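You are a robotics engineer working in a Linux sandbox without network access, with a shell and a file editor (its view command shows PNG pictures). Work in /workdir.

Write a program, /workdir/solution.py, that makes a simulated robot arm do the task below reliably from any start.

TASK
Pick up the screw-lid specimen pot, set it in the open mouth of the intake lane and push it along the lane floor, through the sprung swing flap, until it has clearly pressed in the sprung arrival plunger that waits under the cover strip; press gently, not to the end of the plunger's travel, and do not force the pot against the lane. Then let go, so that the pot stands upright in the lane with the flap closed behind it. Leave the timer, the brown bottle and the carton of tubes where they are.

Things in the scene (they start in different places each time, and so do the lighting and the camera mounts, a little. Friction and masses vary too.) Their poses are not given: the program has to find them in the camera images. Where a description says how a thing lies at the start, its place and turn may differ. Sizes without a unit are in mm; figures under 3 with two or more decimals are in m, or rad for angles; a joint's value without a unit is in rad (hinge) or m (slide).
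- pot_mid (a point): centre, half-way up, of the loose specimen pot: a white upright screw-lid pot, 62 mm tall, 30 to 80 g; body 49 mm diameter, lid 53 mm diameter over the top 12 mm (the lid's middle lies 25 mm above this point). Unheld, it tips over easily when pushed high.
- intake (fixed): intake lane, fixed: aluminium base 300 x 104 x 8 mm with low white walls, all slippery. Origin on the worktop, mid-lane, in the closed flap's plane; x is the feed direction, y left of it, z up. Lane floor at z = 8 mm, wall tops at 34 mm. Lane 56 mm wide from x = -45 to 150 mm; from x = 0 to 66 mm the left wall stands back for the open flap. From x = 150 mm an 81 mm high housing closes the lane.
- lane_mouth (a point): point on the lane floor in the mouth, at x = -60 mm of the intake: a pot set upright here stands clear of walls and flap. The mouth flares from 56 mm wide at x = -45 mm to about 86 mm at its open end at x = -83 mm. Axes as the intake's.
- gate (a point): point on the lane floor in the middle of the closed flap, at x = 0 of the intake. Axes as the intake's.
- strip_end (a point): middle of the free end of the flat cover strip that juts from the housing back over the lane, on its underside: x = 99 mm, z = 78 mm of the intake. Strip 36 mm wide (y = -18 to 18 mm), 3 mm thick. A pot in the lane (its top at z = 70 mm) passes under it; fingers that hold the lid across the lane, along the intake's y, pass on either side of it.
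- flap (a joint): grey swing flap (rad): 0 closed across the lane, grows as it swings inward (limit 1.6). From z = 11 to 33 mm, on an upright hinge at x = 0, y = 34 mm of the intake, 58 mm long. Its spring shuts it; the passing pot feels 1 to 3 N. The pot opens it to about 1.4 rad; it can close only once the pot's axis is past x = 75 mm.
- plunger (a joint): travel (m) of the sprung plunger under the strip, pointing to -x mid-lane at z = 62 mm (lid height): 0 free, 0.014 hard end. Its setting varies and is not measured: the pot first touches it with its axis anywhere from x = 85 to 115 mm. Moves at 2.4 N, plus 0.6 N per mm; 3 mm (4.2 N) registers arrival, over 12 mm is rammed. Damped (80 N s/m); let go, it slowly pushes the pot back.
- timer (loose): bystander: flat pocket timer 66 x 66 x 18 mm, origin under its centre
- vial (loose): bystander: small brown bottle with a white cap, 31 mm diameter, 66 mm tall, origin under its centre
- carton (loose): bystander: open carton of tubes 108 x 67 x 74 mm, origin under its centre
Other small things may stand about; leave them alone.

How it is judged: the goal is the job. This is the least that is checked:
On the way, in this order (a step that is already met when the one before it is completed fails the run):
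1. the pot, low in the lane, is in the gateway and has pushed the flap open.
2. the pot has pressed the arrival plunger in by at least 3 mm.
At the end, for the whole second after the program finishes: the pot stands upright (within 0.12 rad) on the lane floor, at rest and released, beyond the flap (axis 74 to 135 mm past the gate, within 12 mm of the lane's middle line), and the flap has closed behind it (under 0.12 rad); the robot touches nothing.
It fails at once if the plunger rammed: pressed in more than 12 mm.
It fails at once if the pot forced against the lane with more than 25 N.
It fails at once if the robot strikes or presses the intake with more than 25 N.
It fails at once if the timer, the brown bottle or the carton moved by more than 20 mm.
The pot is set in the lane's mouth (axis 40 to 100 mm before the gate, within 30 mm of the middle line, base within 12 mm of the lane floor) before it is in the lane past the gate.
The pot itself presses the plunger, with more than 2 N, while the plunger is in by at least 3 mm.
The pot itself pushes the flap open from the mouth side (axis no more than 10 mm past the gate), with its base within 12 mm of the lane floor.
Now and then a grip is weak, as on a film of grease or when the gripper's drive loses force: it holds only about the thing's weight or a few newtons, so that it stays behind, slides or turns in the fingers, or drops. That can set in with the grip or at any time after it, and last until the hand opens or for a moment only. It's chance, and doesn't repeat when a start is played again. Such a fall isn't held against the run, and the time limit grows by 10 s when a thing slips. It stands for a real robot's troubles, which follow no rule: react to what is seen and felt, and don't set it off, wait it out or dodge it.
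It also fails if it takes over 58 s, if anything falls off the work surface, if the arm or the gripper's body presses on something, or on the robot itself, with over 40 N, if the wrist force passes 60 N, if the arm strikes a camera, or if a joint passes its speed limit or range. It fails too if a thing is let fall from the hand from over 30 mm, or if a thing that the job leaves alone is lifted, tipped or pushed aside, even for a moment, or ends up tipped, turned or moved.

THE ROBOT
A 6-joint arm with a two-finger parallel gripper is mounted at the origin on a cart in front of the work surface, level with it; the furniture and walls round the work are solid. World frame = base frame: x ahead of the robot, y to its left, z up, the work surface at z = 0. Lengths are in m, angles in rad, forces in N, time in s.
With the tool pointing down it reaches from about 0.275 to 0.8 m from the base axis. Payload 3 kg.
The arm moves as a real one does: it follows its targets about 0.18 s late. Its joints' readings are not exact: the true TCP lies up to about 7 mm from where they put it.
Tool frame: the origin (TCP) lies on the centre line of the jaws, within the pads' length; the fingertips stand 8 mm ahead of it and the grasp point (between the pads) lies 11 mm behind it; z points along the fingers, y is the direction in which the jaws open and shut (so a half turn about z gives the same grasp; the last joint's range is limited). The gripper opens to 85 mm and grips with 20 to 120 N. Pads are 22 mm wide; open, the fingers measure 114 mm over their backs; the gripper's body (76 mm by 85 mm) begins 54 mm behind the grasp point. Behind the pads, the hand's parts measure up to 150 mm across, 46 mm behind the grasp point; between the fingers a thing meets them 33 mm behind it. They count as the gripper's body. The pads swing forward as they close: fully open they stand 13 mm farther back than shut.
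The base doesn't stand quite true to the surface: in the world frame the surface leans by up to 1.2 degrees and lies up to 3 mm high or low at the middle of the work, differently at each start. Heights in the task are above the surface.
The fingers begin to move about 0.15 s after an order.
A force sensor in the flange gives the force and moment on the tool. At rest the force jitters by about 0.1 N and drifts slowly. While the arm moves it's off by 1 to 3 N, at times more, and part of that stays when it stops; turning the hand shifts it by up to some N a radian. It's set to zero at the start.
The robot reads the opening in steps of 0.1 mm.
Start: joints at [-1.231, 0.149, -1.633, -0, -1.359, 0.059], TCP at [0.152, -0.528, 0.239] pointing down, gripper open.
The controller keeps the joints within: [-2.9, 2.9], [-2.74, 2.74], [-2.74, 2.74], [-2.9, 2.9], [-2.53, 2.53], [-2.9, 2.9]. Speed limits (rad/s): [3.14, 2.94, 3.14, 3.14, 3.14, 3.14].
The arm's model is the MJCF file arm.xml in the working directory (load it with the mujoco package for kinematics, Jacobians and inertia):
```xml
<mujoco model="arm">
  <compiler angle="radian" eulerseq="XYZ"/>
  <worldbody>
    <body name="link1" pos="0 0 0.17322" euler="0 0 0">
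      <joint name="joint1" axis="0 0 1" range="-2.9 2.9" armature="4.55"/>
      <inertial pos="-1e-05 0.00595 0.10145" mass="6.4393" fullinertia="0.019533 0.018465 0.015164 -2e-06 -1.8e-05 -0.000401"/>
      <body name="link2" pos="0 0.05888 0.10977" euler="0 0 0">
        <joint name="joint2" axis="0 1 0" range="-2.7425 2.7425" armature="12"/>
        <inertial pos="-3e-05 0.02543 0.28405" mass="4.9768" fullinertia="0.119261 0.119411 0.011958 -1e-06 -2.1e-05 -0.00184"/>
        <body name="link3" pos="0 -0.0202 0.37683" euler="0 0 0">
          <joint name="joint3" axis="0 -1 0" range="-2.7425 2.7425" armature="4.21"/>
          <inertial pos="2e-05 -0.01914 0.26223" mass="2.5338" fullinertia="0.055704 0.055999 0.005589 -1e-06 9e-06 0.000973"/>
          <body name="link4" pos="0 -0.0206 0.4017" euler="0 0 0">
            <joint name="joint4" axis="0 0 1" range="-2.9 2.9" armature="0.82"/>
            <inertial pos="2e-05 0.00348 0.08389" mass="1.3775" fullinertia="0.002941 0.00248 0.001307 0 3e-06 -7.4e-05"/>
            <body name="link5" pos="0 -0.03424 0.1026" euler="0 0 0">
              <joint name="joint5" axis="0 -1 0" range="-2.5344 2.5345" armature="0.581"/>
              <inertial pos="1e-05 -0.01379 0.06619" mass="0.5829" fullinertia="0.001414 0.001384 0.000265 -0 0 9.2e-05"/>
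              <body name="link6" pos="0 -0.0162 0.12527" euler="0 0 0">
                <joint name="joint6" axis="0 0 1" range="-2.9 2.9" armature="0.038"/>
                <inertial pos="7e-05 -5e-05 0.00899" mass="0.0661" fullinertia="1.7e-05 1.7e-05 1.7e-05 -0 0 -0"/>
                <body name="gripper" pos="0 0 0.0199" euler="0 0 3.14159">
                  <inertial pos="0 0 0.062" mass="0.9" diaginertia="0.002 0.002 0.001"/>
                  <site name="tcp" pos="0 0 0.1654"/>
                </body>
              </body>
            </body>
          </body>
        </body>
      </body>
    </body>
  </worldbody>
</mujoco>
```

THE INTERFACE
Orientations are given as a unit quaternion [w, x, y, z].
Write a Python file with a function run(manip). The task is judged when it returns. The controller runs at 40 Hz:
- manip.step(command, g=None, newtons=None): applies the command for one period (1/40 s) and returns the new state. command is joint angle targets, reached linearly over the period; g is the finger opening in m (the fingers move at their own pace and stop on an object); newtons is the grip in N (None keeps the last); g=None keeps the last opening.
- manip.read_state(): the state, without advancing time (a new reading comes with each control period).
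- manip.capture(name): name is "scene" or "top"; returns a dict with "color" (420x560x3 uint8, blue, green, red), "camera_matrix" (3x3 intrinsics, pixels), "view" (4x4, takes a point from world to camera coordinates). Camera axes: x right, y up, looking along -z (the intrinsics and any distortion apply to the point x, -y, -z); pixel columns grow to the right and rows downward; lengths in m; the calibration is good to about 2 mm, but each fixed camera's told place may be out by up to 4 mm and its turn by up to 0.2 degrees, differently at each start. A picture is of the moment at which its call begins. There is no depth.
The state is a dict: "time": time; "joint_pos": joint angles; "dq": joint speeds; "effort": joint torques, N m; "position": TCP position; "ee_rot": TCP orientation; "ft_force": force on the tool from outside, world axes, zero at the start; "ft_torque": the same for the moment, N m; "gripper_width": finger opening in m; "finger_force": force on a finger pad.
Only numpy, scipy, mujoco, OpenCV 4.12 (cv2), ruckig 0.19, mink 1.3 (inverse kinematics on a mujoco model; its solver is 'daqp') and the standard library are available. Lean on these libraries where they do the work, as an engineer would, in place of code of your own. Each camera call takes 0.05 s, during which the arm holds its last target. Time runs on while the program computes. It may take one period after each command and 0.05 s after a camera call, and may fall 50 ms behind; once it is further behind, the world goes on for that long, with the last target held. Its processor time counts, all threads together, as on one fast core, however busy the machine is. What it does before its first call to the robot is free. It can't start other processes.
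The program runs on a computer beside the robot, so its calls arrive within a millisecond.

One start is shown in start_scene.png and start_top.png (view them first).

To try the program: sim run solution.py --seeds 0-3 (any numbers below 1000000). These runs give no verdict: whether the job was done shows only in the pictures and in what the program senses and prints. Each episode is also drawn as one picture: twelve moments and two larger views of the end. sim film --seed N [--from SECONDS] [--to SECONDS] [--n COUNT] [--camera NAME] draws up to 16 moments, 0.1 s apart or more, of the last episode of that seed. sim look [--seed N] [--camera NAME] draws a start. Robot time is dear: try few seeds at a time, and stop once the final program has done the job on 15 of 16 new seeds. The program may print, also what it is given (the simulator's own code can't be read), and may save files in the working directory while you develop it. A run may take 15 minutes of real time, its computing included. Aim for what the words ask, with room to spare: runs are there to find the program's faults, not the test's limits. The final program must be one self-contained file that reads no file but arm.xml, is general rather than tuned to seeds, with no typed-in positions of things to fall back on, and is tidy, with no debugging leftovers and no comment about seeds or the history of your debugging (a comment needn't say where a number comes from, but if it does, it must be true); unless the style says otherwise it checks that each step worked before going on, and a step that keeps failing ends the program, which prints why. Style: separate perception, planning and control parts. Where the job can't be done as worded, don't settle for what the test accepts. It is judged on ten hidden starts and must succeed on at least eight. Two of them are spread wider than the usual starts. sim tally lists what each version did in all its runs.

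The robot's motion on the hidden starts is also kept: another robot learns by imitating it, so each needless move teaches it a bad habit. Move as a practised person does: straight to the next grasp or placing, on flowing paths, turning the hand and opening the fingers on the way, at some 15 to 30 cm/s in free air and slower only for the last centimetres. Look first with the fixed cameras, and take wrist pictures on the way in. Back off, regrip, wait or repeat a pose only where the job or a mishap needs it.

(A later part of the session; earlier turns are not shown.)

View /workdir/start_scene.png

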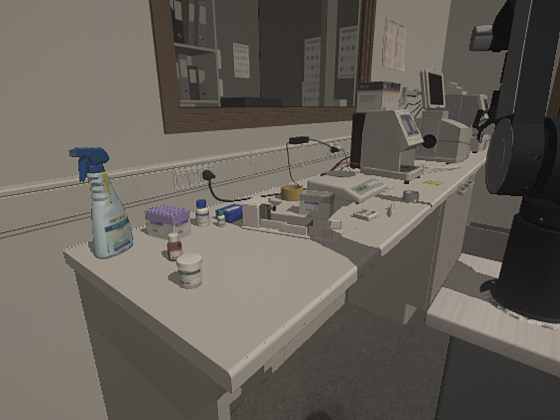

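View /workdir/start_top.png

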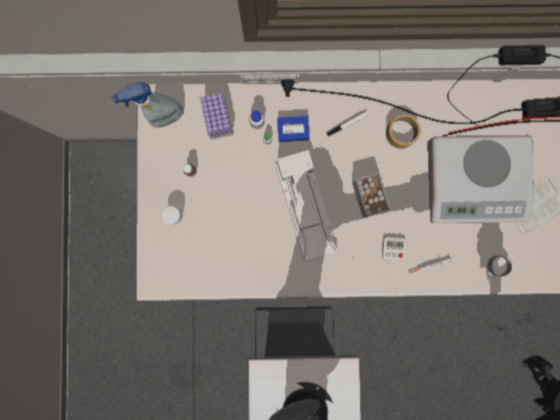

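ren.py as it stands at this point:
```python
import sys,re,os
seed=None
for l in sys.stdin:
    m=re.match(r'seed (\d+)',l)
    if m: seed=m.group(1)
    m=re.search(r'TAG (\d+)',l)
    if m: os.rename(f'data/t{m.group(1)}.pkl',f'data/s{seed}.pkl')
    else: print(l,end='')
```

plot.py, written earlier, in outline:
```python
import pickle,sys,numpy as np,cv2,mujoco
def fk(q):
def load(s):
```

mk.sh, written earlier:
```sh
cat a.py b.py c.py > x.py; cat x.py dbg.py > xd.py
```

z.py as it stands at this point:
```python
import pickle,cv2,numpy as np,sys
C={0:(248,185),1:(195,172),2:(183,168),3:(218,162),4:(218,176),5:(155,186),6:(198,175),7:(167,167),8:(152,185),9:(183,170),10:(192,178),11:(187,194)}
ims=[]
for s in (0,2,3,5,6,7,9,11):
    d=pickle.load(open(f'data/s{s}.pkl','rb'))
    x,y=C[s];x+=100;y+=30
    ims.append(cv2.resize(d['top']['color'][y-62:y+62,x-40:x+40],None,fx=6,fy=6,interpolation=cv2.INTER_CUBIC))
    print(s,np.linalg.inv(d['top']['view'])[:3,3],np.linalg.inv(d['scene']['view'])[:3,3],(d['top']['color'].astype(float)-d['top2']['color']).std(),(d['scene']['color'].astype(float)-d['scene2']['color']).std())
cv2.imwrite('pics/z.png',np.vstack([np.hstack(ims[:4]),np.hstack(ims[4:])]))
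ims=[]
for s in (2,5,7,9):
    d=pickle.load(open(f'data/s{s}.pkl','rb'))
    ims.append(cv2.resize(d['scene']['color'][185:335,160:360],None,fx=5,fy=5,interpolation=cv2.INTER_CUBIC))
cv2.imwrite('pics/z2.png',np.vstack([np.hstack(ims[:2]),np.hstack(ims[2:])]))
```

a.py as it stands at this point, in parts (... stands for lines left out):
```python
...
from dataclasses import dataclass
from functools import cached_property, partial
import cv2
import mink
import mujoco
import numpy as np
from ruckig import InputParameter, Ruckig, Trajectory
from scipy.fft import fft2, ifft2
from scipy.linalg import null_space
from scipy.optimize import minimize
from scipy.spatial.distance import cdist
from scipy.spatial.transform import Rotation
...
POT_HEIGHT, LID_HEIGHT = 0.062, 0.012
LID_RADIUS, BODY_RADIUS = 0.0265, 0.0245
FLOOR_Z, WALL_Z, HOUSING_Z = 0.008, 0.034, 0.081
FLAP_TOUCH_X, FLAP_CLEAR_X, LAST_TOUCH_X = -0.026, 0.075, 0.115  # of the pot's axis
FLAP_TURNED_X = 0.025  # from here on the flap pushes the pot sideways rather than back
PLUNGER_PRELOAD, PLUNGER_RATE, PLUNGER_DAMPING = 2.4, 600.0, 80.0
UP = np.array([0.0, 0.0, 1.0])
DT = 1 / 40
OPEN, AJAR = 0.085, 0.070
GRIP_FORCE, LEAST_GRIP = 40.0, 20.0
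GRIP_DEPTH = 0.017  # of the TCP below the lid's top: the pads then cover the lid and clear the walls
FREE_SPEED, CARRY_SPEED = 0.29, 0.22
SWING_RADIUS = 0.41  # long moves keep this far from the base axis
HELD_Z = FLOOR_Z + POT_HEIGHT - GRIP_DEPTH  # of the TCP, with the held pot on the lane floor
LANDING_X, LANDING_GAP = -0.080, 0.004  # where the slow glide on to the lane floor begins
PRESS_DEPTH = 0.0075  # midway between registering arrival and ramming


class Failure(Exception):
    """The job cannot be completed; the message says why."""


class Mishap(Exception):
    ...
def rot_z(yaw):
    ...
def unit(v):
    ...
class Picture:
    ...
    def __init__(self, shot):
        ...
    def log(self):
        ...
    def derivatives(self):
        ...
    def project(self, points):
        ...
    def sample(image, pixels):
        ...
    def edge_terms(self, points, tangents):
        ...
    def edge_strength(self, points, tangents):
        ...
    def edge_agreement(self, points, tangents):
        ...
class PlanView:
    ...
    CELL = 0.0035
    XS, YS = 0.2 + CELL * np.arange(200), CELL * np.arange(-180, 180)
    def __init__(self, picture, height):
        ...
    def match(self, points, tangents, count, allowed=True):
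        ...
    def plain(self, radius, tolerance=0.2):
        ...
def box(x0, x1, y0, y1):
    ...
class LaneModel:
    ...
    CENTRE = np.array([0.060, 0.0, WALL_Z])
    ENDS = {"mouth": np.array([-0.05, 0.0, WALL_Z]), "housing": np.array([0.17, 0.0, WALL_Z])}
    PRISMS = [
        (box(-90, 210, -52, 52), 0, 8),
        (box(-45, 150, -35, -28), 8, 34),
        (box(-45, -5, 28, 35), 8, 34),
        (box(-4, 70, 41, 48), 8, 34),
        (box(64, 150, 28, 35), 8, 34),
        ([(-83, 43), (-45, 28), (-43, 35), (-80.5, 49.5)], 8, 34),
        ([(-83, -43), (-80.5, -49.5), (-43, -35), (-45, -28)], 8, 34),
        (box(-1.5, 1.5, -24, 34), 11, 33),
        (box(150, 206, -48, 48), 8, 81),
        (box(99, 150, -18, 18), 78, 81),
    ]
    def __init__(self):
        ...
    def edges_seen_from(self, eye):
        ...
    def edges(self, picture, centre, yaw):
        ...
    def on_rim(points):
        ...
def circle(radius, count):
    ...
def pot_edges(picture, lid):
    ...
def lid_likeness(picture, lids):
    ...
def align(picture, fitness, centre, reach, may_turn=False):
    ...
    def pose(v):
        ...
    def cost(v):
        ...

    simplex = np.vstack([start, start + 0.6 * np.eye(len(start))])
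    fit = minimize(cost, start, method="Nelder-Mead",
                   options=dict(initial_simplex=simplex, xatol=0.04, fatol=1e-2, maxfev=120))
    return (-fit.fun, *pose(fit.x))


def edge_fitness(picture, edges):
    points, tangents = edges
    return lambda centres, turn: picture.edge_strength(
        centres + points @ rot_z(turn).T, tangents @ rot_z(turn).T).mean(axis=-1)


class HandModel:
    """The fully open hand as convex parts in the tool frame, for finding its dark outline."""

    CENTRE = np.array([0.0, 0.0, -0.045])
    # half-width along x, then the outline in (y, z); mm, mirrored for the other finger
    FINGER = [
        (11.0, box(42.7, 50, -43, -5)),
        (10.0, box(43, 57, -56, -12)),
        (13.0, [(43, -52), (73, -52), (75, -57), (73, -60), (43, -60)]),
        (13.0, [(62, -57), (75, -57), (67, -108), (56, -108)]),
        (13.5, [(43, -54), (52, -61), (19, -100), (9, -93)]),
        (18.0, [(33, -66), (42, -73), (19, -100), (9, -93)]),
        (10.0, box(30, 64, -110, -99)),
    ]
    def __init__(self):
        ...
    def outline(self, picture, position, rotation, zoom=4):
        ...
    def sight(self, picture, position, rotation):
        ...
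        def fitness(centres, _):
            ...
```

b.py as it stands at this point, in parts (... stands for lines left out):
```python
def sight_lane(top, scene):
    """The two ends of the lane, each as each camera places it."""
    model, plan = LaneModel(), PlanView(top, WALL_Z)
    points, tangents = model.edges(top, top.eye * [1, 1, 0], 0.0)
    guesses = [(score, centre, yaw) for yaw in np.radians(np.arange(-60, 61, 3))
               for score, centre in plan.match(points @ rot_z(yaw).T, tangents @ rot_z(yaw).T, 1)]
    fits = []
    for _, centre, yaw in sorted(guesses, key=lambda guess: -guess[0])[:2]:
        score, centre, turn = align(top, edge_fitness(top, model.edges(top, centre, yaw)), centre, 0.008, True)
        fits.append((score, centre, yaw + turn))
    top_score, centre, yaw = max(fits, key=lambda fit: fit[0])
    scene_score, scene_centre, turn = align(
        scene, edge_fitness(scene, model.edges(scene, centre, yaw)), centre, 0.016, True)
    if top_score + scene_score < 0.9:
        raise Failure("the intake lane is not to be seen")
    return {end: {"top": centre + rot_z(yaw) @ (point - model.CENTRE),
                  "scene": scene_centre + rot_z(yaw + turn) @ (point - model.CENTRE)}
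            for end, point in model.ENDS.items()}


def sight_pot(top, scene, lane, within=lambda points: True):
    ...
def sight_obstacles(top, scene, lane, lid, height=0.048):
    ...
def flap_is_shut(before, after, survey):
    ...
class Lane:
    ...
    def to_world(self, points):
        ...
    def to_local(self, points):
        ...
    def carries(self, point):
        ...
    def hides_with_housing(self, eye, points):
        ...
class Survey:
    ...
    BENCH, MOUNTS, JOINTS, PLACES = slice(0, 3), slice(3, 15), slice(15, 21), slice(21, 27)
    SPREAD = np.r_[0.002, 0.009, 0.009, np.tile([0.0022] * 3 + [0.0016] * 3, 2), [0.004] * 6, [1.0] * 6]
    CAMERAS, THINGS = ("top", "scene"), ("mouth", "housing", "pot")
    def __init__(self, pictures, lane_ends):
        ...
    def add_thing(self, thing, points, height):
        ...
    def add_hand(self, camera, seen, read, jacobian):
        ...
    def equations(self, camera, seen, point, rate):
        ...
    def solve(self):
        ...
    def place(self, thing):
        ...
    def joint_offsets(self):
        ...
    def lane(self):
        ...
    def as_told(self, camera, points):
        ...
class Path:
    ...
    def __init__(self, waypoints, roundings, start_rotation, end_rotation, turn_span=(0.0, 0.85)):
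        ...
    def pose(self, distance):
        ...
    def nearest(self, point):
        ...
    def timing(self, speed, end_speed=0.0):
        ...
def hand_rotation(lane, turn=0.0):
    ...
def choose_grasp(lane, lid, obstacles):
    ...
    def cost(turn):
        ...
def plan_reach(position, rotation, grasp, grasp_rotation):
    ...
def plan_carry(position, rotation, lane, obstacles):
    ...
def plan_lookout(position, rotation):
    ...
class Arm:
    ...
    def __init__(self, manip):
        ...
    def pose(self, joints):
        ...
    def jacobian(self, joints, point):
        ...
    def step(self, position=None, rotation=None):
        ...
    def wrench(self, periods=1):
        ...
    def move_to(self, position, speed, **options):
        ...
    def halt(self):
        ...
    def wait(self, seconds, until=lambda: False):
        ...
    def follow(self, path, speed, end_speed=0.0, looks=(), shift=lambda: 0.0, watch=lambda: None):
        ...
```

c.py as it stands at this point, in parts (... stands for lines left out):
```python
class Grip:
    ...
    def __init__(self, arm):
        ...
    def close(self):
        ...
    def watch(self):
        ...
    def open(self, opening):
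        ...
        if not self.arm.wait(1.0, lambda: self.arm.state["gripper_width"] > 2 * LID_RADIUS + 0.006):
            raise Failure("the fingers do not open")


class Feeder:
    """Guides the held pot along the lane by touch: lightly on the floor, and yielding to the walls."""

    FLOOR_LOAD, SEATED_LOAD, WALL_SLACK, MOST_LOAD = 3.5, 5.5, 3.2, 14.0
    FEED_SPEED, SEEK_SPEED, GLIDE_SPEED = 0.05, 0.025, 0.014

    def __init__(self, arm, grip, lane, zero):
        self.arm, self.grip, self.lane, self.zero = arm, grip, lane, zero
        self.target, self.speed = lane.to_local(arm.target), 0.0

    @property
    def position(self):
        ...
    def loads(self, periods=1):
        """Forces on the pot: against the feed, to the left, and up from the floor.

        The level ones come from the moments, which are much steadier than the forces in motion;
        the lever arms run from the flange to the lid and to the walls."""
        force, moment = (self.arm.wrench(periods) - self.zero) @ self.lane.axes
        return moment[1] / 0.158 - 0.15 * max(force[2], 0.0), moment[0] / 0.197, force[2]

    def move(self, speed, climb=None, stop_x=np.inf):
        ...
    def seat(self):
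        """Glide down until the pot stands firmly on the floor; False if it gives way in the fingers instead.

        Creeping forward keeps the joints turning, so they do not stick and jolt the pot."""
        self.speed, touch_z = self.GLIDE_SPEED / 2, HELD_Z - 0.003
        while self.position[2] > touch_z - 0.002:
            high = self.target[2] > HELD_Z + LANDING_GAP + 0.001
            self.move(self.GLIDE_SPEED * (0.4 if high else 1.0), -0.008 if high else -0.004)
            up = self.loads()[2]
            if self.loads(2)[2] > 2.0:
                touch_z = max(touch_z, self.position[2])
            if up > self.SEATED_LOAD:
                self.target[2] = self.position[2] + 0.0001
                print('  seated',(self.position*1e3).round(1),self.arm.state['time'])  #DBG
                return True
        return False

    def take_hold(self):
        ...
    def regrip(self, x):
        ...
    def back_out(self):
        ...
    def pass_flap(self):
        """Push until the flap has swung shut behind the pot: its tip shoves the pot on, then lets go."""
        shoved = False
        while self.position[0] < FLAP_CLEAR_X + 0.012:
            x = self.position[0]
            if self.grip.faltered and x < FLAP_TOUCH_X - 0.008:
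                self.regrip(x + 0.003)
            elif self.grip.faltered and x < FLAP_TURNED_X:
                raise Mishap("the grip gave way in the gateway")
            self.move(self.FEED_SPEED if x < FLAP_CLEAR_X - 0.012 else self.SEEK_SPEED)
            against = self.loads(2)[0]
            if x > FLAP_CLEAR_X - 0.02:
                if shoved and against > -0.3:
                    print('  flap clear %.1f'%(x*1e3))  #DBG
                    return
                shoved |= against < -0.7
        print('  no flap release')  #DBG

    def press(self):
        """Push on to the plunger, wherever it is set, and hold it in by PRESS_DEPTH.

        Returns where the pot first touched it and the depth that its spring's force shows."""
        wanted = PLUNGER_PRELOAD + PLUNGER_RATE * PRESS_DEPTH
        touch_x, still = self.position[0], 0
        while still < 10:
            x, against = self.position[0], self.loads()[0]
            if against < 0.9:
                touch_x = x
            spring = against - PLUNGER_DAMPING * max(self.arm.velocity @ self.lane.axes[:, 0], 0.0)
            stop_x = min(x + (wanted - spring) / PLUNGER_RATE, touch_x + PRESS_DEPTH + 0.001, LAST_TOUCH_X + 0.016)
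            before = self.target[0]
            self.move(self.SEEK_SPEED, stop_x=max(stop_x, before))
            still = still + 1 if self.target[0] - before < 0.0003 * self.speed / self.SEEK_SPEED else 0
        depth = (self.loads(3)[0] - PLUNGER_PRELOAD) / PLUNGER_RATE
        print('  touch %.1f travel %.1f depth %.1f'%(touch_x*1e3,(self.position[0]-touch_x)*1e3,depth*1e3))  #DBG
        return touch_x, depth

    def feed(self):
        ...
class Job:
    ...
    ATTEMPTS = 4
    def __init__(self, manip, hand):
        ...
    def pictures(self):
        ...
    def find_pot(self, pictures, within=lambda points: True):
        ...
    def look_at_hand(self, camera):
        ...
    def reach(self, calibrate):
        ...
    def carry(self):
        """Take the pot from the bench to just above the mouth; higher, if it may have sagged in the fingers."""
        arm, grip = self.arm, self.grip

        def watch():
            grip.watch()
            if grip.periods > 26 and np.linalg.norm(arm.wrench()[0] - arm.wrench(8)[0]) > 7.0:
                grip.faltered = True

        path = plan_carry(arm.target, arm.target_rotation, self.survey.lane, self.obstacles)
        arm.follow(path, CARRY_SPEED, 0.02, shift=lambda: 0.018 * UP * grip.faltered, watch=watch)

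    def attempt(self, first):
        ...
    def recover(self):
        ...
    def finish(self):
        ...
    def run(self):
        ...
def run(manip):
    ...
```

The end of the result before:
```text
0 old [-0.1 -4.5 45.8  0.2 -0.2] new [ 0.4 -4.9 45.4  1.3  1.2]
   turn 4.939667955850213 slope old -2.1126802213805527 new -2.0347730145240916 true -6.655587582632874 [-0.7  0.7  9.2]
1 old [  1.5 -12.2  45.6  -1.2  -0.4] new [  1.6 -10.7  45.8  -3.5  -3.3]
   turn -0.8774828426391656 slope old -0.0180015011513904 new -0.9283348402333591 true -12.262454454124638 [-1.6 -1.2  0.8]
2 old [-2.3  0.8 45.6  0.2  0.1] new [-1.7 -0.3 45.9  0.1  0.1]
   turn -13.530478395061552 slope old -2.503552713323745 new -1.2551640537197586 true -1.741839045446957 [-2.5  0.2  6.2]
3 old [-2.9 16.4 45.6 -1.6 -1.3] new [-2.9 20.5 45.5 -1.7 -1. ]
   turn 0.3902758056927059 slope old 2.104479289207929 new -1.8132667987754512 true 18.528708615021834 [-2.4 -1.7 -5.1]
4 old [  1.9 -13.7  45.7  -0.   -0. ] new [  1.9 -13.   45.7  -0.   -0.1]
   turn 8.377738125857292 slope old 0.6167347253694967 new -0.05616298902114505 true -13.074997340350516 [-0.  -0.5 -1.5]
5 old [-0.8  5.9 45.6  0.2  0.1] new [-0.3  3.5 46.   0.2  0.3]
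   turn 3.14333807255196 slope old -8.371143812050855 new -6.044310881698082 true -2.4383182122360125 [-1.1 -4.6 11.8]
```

```bash
cd /workdir; cat > tq.py <<'E'
import pickle
exec(open('x.py').read())
np.set_printoptions(precision=1,suppress=True,linewidth=200)
m=LaneModel()
for s,true in zip(range(6),(-6.6,-12.3,-1.7,18.5,-13,-2.4)):
    d=pickle.load(open(f'data/s{s}.pkl','rb'));P={n:Picture(d[n]) for n in ('top','scene')};e=sight_lane(**P)
    v=e['housing']['top']-e['mouth']['top'];yaw=np.arctan2(v[1],v[0]);c=(e['housing']['scene']+e['mouth']['scene'])/2;sc=P['scene']
    pts,tg=m.edges(sc,c,yaw);out=[]
    for sl in np.arange(-.03,.031,.01):
        R=Rotation.from_rotvec(-sl*rot_z(yaw)[:,1]).as_matrix()
        out.append(align(sc,edge_fitness(sc,(pts@R.T,tg@R.T)),c,.003)[0]*1e3)
    o2=[align(sc,edge_fitness(sc,(pts@rot_z(t).T,tg@rot_z(t).T)),c,.003)[0]*1e3 for t in np.arange(-.045,.046,.015)]
    ct=(e['housing']['top']+e['mouth']['top'])/2;tp=P['top'];pts,tg=m.edges(tp,ct,yaw)
    o3=[align(tp,edge_fitness(tp,(pts@rot_z(t).T,tg@rot_z(t).T)),ct,.003)[0]*1e3 for t in np.arange(-.03,.031,.01)]
    print(s,true,np.array(out)-max(out),np.array(o2)-max(o2),np.array(o3)-max(o3))
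E
python tq.py
```

```text
0 -6.6 [ -8.2  -2.9  -1.9  -0.8   0.   -5.3 -14.8] [-12.8  -4.4  -2.3  -0.3   0.   -3.8 -10.6] [-16.  -17.9 -11.5   0.   -1.3 -15.4 -26.3]
1 -12.3 [-12.5  -4.5  -0.3   0.   -4.7 -14.7 -29.5] [-27.3 -14.8  -3.6  -0.7  -2.    0.  -11.6] [-19.8  -9.   -2.4   0.   -2.2  -6.2 -11.7]
2 -1.7 [-41.6 -22.5 -13.5  -7.4   0.   -4.8 -15.5] [-20.5 -10.2   0.   -5.4 -19.5 -35.7 -59.4] [-18.3  -8.7  -1.6   0.   -3.2  -5.5  -8.7]
3 18.5 [-25.8 -18.2 -12.   -7.1  -0.8  -0.7   0. ] [-6.6  0.  -0.4 -1.2 -4.6 -7.9 -9.9] [-26.2 -14.3  -5.3   0.   -1.3  -2.7  -1.5]
4 -13 [ -3.3   0.   -1.   -3.   -6.2 -19.  -33.6] [-19.9  -7.2  -2.   -0.7   0.   -5.  -12. ] [ -5.1  -7.1  -6.3   0.   -4.7 -14.3 -19.5]
5 -2.4 [-23.5 -11.3  -3.5   0.   -7.4 -18.9 -29.7] [-29.8 -24.5 -10.    0.   -0.3 -10.2 -21.7] [-28.6 -25.7 -10.6   0.  -10.  -17.3 -21.5]
```

```bash
cd /workdir; python - <<'E'
a=open('a.py').read()
i=a.index("def edge_fitness"); j=a.index("class HandModel")
a=a[:i]+'''def edge_fitness(picture, edges, axis=UP):
    """A fitness for align(): the strength of the picture's edges under a model that turns about an axis."""
    def fitness(centres, turn):
        points, tangents = edges @ cv2.Rodrigues(turn * axis)[0].T
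        return picture.edge_strength(centres + points, tangents).mean(axis=-1)

    edges = np.array(edges)
    return fitness


'''+a[j:]
a=a.replace("LANDING_GAP = -0.080, 0.004","LANDING_GAP = -0.081, 0.0065")
a=a.replace("PRESS_DEPTH = 0.0075  #","PRESS_DEPTH = 0.0075  #")
open('a.py','w').write(a)
b=open('b.py').read()
b=b.replace('''    scene_score, scene_centre, turn = align(
        scene, edge_fitness(scene, model.edges(scene, centre, yaw)), centre, 0.016, True)
''','''    left = rot_z(yaw)[:, 1]
    scene_score, scene_centre, pitch = align(
        scene, edge_fitness(scene, model.edges(scene, centre, yaw), left), centre, 0.016, True)
''').replace("scene_centre + rot_z(yaw + turn) @ (point - model.CENTRE)","scene_centre + cv2.Rodrigues(pitch * left)[0] @ rot_z(yaw) @ (point - model.CENTRE)")
b=b.replace('''"""The two ends of the lane, each as each camera places it."""''','''"""The two ends of the lane as each camera places them: its yaw shows from above, its pitch from the side."""''')
open('b.py','w').write(b)
c=open('c.py').read()
c=c.replace("MOST_LOAD = 3.5,","MOST_LOAD = 3.0,").replace("0.15 * max(force[2], 0.0)","self.FLOOR_DRAG * max(force[2], 0.0)").replace("    FEED_SPEED, SEEK","    FLOOR_DRAG = 0.27  # share of the floor's load that its friction adds to the reading against the feed\n    FEED_SPEED, SEEK",1)
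c=c.replace('''            high = self.target[2] > HELD_Z + LANDING_GAP + 0.001
            self.move(self.GLIDE_SPEED * (0.4 if high else 1.0), -0.008 if high else -0.004)
''','''            height = self.target[2] - HELD_Z
            self.move(np.interp(height, (LANDING_GAP, 0.012), (self.GLIDE_SPEED, 0.005)),
                      -np.interp(height, (0.0, LANDING_GAP), (0.0045, 0.009)))
''').replace("self.speed, touch_z = self.GLIDE_SPEED / 2, HELD_Z - 0.003","self.speed, touch_z = self.GLIDE_SPEED / 2, HELD_Z - 0.004").replace("CARRY_SPEED, 0.02,","CARRY_SPEED, 0.012,")
i=c.index("        wanted = PLUNGER_PRELOAD"); j=c.index("        print('  touch")
c=c[:i]+'''        most = PLUNGER_PRELOAD + PLUNGER_RATE * (PRESS_DEPTH + 0.002)
        touch_x, free, still = self.position[0], 0.0, 0
        while still < 12:
            x, against = self.position[0], self.loads(2)[0]
            if against - free < 0.7:
                touch_x, free = x, free + 0.15 * (against - free)
            spring = against - free - PLUNGER_DAMPING * max(self.arm.velocity @ self.lane.axes[:, 0], 0.0)
            stop_x = min(touch_x + PRESS_DEPTH + 0.0007, x + (most - spring) / PLUNGER_RATE, LAST_TOUCH_X + 0.016)
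            before = self.target[0]
            self.move(self.SEEK_SPEED, stop_x=max(stop_x, before))
            still = still + 1 if self.target[0] - before < 0.4 * self.speed * DT else 0
        depth = (self.loads(3)[0] - PLUNGER_PRELOAD) / PLUNGER_RATE
'''+c[j:]
c=c.replace("if shoved and against > -0.3","if shoved and against > -0.6").replace("shoved |= against < -0.7","shoved |= against < -1.0")
open('c.py','w').write(c)
E
sh mk.sh; python rp.py 0 1 2 3 4 5;  sim run xd.py --seeds 6-9 | python ren.py; python plot.py 6:6:22 7:6:22
```

View /workdir/pics/p.png

```text
0 old [-0.1 -4.5 45.8  0.2 -0.2] new [ 0.9 -8.5 45.4  1.2  1.3]
   turn -1.1102230246251565e-13 slope old -2.1126802213805527 new 1.822681506310812 true -6.655587582632874 [-1.   4.7  9.2]
1 old [  1.5 -12.2  45.6  -1.2  -0.4] new [-0.2 -3.3 45.6 -2.9 -3. ]
   turn 5.551115123125783e-14 slope old -0.0180015011513904 new -9.432656762044267 true -12.262454454124638 [-0.6 -8.3 -5.5]
2 old [-2.3  0.8 45.6  0.2  0.1] new [-1.7 -4.1 45.8  0.1 -0.3]
   turn 8.326672684688674e-14 slope old -2.503552713323745 new 2.496942755619762 true -1.741839045446957 [-2.5  4.   6. ]
3 old [-2.9 16.4 45.6 -1.6 -1.3] new [-2.5 14.5 45.4 -1.8 -0.9]
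   turn 6.938893903907228e-15 slope old 2.104479289207929 new 4.370294614745098 true 18.528708615021834 [-2.6  4.4 -3.1]
4 old [  1.9 -13.7  45.7  -0.   -0. ] new [ 1.1 -4.8 45.6  0.3  0.3]
   turn 1.1102230246251565e-13 slope old 0.6167347253694967 new -8.627497287669645 true -13.074997340350516 [ 0.5 -9.7 -2.9]
5 old [-0.8  5.9 45.6  0.2  0.1] new [-0.4  3.7 46.   0.1  0.3]
   turn -2.7755575615628914e-14 slope old -8.371143812050855 new -6.253388733493424 true -2.4383182122360125 [-1.  -4.8 11.5]
seed 6: ran (15.08 s, 0.41 s of it while the program computed)
  peaks (forces smoothed over 0.04 s; joint_speed as a share of its limit): {'wrist_N': 10.29, 'joint_speed': 0.23}
  printed:
      pot cand 2.30 [541. 221.  66.] [3. 1. 0.]
      scene [437. -13. 213.] [4.8 1.2 6. ]
      top [504. 144. 190.] [0.4 5.4 0.4]
      scene [523. 187. 179.] [4.3 1.7 5.6]
      seated [-74.2  -0.3  56. ] 7.5833
      flap clear 76.8
      touch 106.5 travel 6.9 depth 7.0
    The plunger is pressed in by about 7 mm.
      flap [0.33 0.35]
    Done: the pot stands in the lane behind the shut flap.
seed 7: ran (21.24 s, 0.29 s of it while the program computed)
  peaks (forces smoothed over 0.04 s; joint_speed as a share of its limit): {'wrist_N': 11.57, 'joint_speed': 0.24}
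  printed:
      pot cand 2.41 [445. 438.  66.] [-4. -0.  0.]
      scene [404.  56. 221.] [-0.6 -0.5  0.8]
      top [434. 350. 193.] [-0.2  5.9  1.4]
      scene [439. 398. 184.] [-0.   1.  -2.2]
    The grip is faltering.
    Mishap: the pot slipped out of the fingers.
      at [-0.1335  0.3235  0.0835] 5.8583
      pot cand 2.43 [442. 435.  66.] [-3. -3. -1.]
      seated [-73.3  -0.   55.3] 14.3917
      flap clear 75.2
      touch 91.2 travel 6.4 depth 6.7
    The plunger is pressed in by about 7 mm.
      flap [0.35 0.35]
    Done: the pot stands in the lane behind the shut flap.
seed 8: ran (21.7 s, 0.4 s of it while the program computed)
  peaks (forces smoothed over 0.04 s; joint_speed as a share of its limit): {'wrist_N': 22.43, 'joint_speed': 0.23}
  printed:
      pot cand 2.52 [491. 267.  66.] [-5.  8.  1.]
      pot cand 1.42 [ 558. -186.   78.] [-11.   8.  -2.]
      scene [431.  52. 208.] [3.5 0.8 6. ]
      top [465. 184. 187.] [-1.2  4.9  0.4]
      scene [477. 230. 177.] [3.7 1.2 6.1]
      seated [-73.8   0.2  55.5] 7.2417
    Mishap: the pot is jammed in the lane.
      at [-0.053   0.0009  0.0558] 7.8417
      pot cand 1.92 [441. 124.  66.] [ 14. -13.  -1.]
      pot cand 1.69 [441. 124.  70.] [ 7. -5. -0.]
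    The grip is faltering.
      regrip -0.045819575039888316 13.075
      flap clear 78.5
      touch 115.0 travel 6.7 depth 6.6
    The plunger is pressed in by about 7 mm.
      flap [0.34 0.33]
    Done: the pot stands in the lane behind the shut flap.
seed 9: ran (15.55 s, 0.47 s of it while the program computed)
  peaks (forces smoothed over 0.04 s; joint_speed as a share of its limit): {'wrist_N': 12.01, 'joint_speed': 0.23}
  printed:
      pot cand 2.56 [555. 357.  63.] [-19.   9.   1.]
      pot cand 1.40 [ 363. -432.   82.] [ 6.  3. -2.]
      scene [443.  42. 216.] [ 0.4 -0.4  4.1]
      top [520. 272. 186.] [5.5 8.5 1.5]
      scene [536. 318. 177.] [1.3 0.3 3.4]
      seated [-74.8   0.   56. ] 8.475
      flap clear 77.0
      touch 95.6 travel 6.5 depth 7.1
    The plunger is pressed in by about 7 mm.
      flap [0.39 0.39]
    Done: the pot stands in the lane behind the shut flap.
seed 6 drawn, picture: /workdir/pics/film_43_6.png
seed 7 drawn, picture: /workdir/pics/film_43_7.png
seed 8 drawn, picture: /workdir/pics/film_43_8.png
seed 9 drawn, picture: /workdir/pics/film_43_9.png
4 run
```

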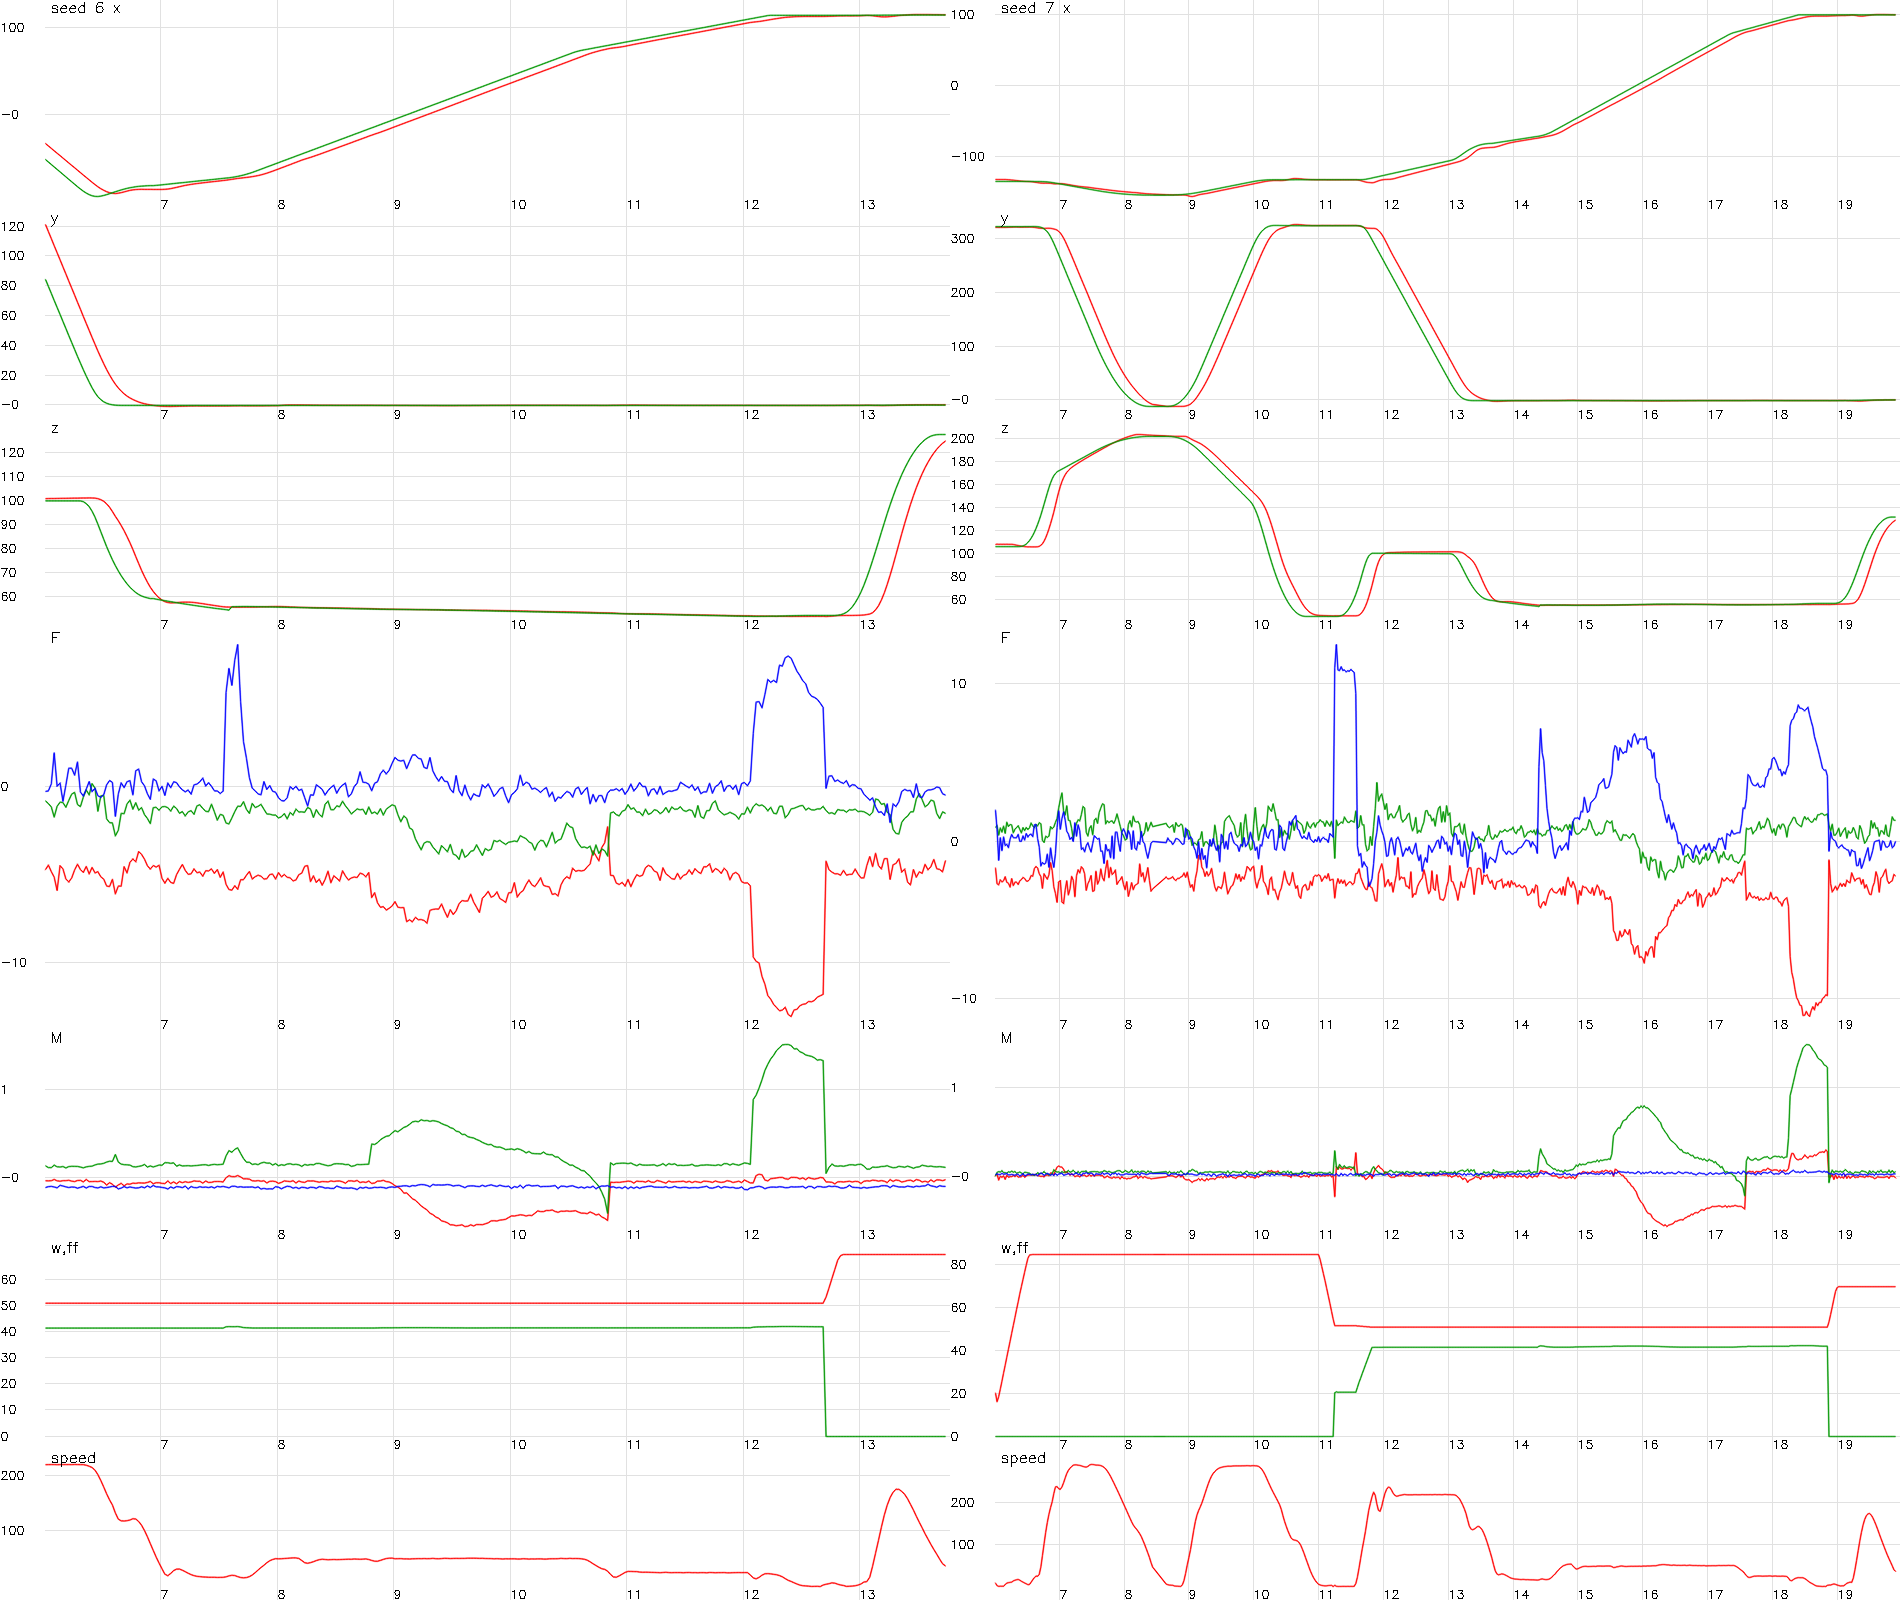

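```bash
cd /workdir; python plot.py 8:4:9.5 8:12:18; python - <<'E'
from plot import *
np.set_printoptions(precision=2,suppress=True,linewidth=200)
for s in range(0,10):
    d,L=load(s);i=np.argmax(L['ff']>2);print(s,(L['m'][i-2:i+3,0]-L['m'][i-8,0]),L['w'][i-2:i+3],L['ff'][i-2:i+3])
E
cat > ov.py <<'E'
import pickle,sys
exec(open('x.py').read())
tl=[];m=LaneModel()
for s in map(int,sys.argv[1:]):
    d=pickle.load(open(f'data/s{s}.pkl','rb'));P={n:Picture(d[n]) for n in ('top','scene')};e=sight_lane(**P);p=P['top']
    v=e['housing']['top']-e['mouth']['top'];yaw=np.arctan2(v[1],v[0]);c=(e['housing']['top']+e['mouth']['top'])/2
    u,v=p.project(c).astype(int);w=34;h=60;k=9
    im=cv2.resize(cv2.getRectSubPix(p.color,(2*w,2*h),(u-.5,v-.5)),None,fx=k,fy=k,interpolation=cv2.INTER_CUBIC)
    for q in p.project(c+m.edges(p,c,yaw)[0]): cv2.circle(im,tuple(np.round((q-[u-w,v-h]+.5)*k-.5).astype(int)),2,(0,0,255),-1)
    tl.append(im)
cv2.imwrite('pics/z.png',np.hstack(tl))
E
python ov.py 8 3 9
```

View /workdir/pics/p.png

View /workdir/pics/z.png

```text
0 [ 0.01  0.01 -0.18  0.2   0.08] [58.56 54.89 51.88 50.7  50.7 ] [ 0.    0.   20.37 61.59 60.25]
1 [ 0.12  0.   -0.2   0.28  0.73] [58.56 54.89 51.88 50.83 50.7 ] [ 0.42  0.   20.25 59.5  58.4 ]
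2 [-0.02 -0.32 -0.17  0.01 -0.06] [58.56 54.89 51.88 51.75 51.75] [ 0.    1.01 20.06 20.65 20.49]
3 [-0.01 -0.01 -0.38  0.01  0.18] [58.56 54.89 51.88 51.75 51.75] [ 0.    0.   19.88 20.12 20.02]
4 [ 0.02  0.01 -0.15  0.09  0.05] [58.56 54.89 51.88 51.75 51.75] [ 0.    0.   20.38 20.76 20.63]
5 [ 0.    0.26 -0.45 -0.21 -0.21] [58.56 54.89 51.88 51.88 51.88] [ 0.    0.6  19.49 19.98 19.88]
6 [-0.01 -0.01 -0.07  0.13  0.07] [58.56 54.89 51.88 51.75 51.75] [ 0.    0.   20.23 20.66 20.55]
7 [-0.01  0.01 -0.23  0.09  0.06] [58.56 54.89 51.75 51.75 51.75] [ 0.    0.   20.47 20.83 20.69]
8 [-0.   -0.02 -0.2  -0.04 -0.03] [58.56 54.89 51.88 51.88 51.88] [ 0.    0.   19.87 20.46 20.34]
9 [0.01 0.01 0.14 0.17 0.13] [58.56 54.89 51.88 51.75 51.75] [ 0.    0.   20.33 21.08 20.95]
```

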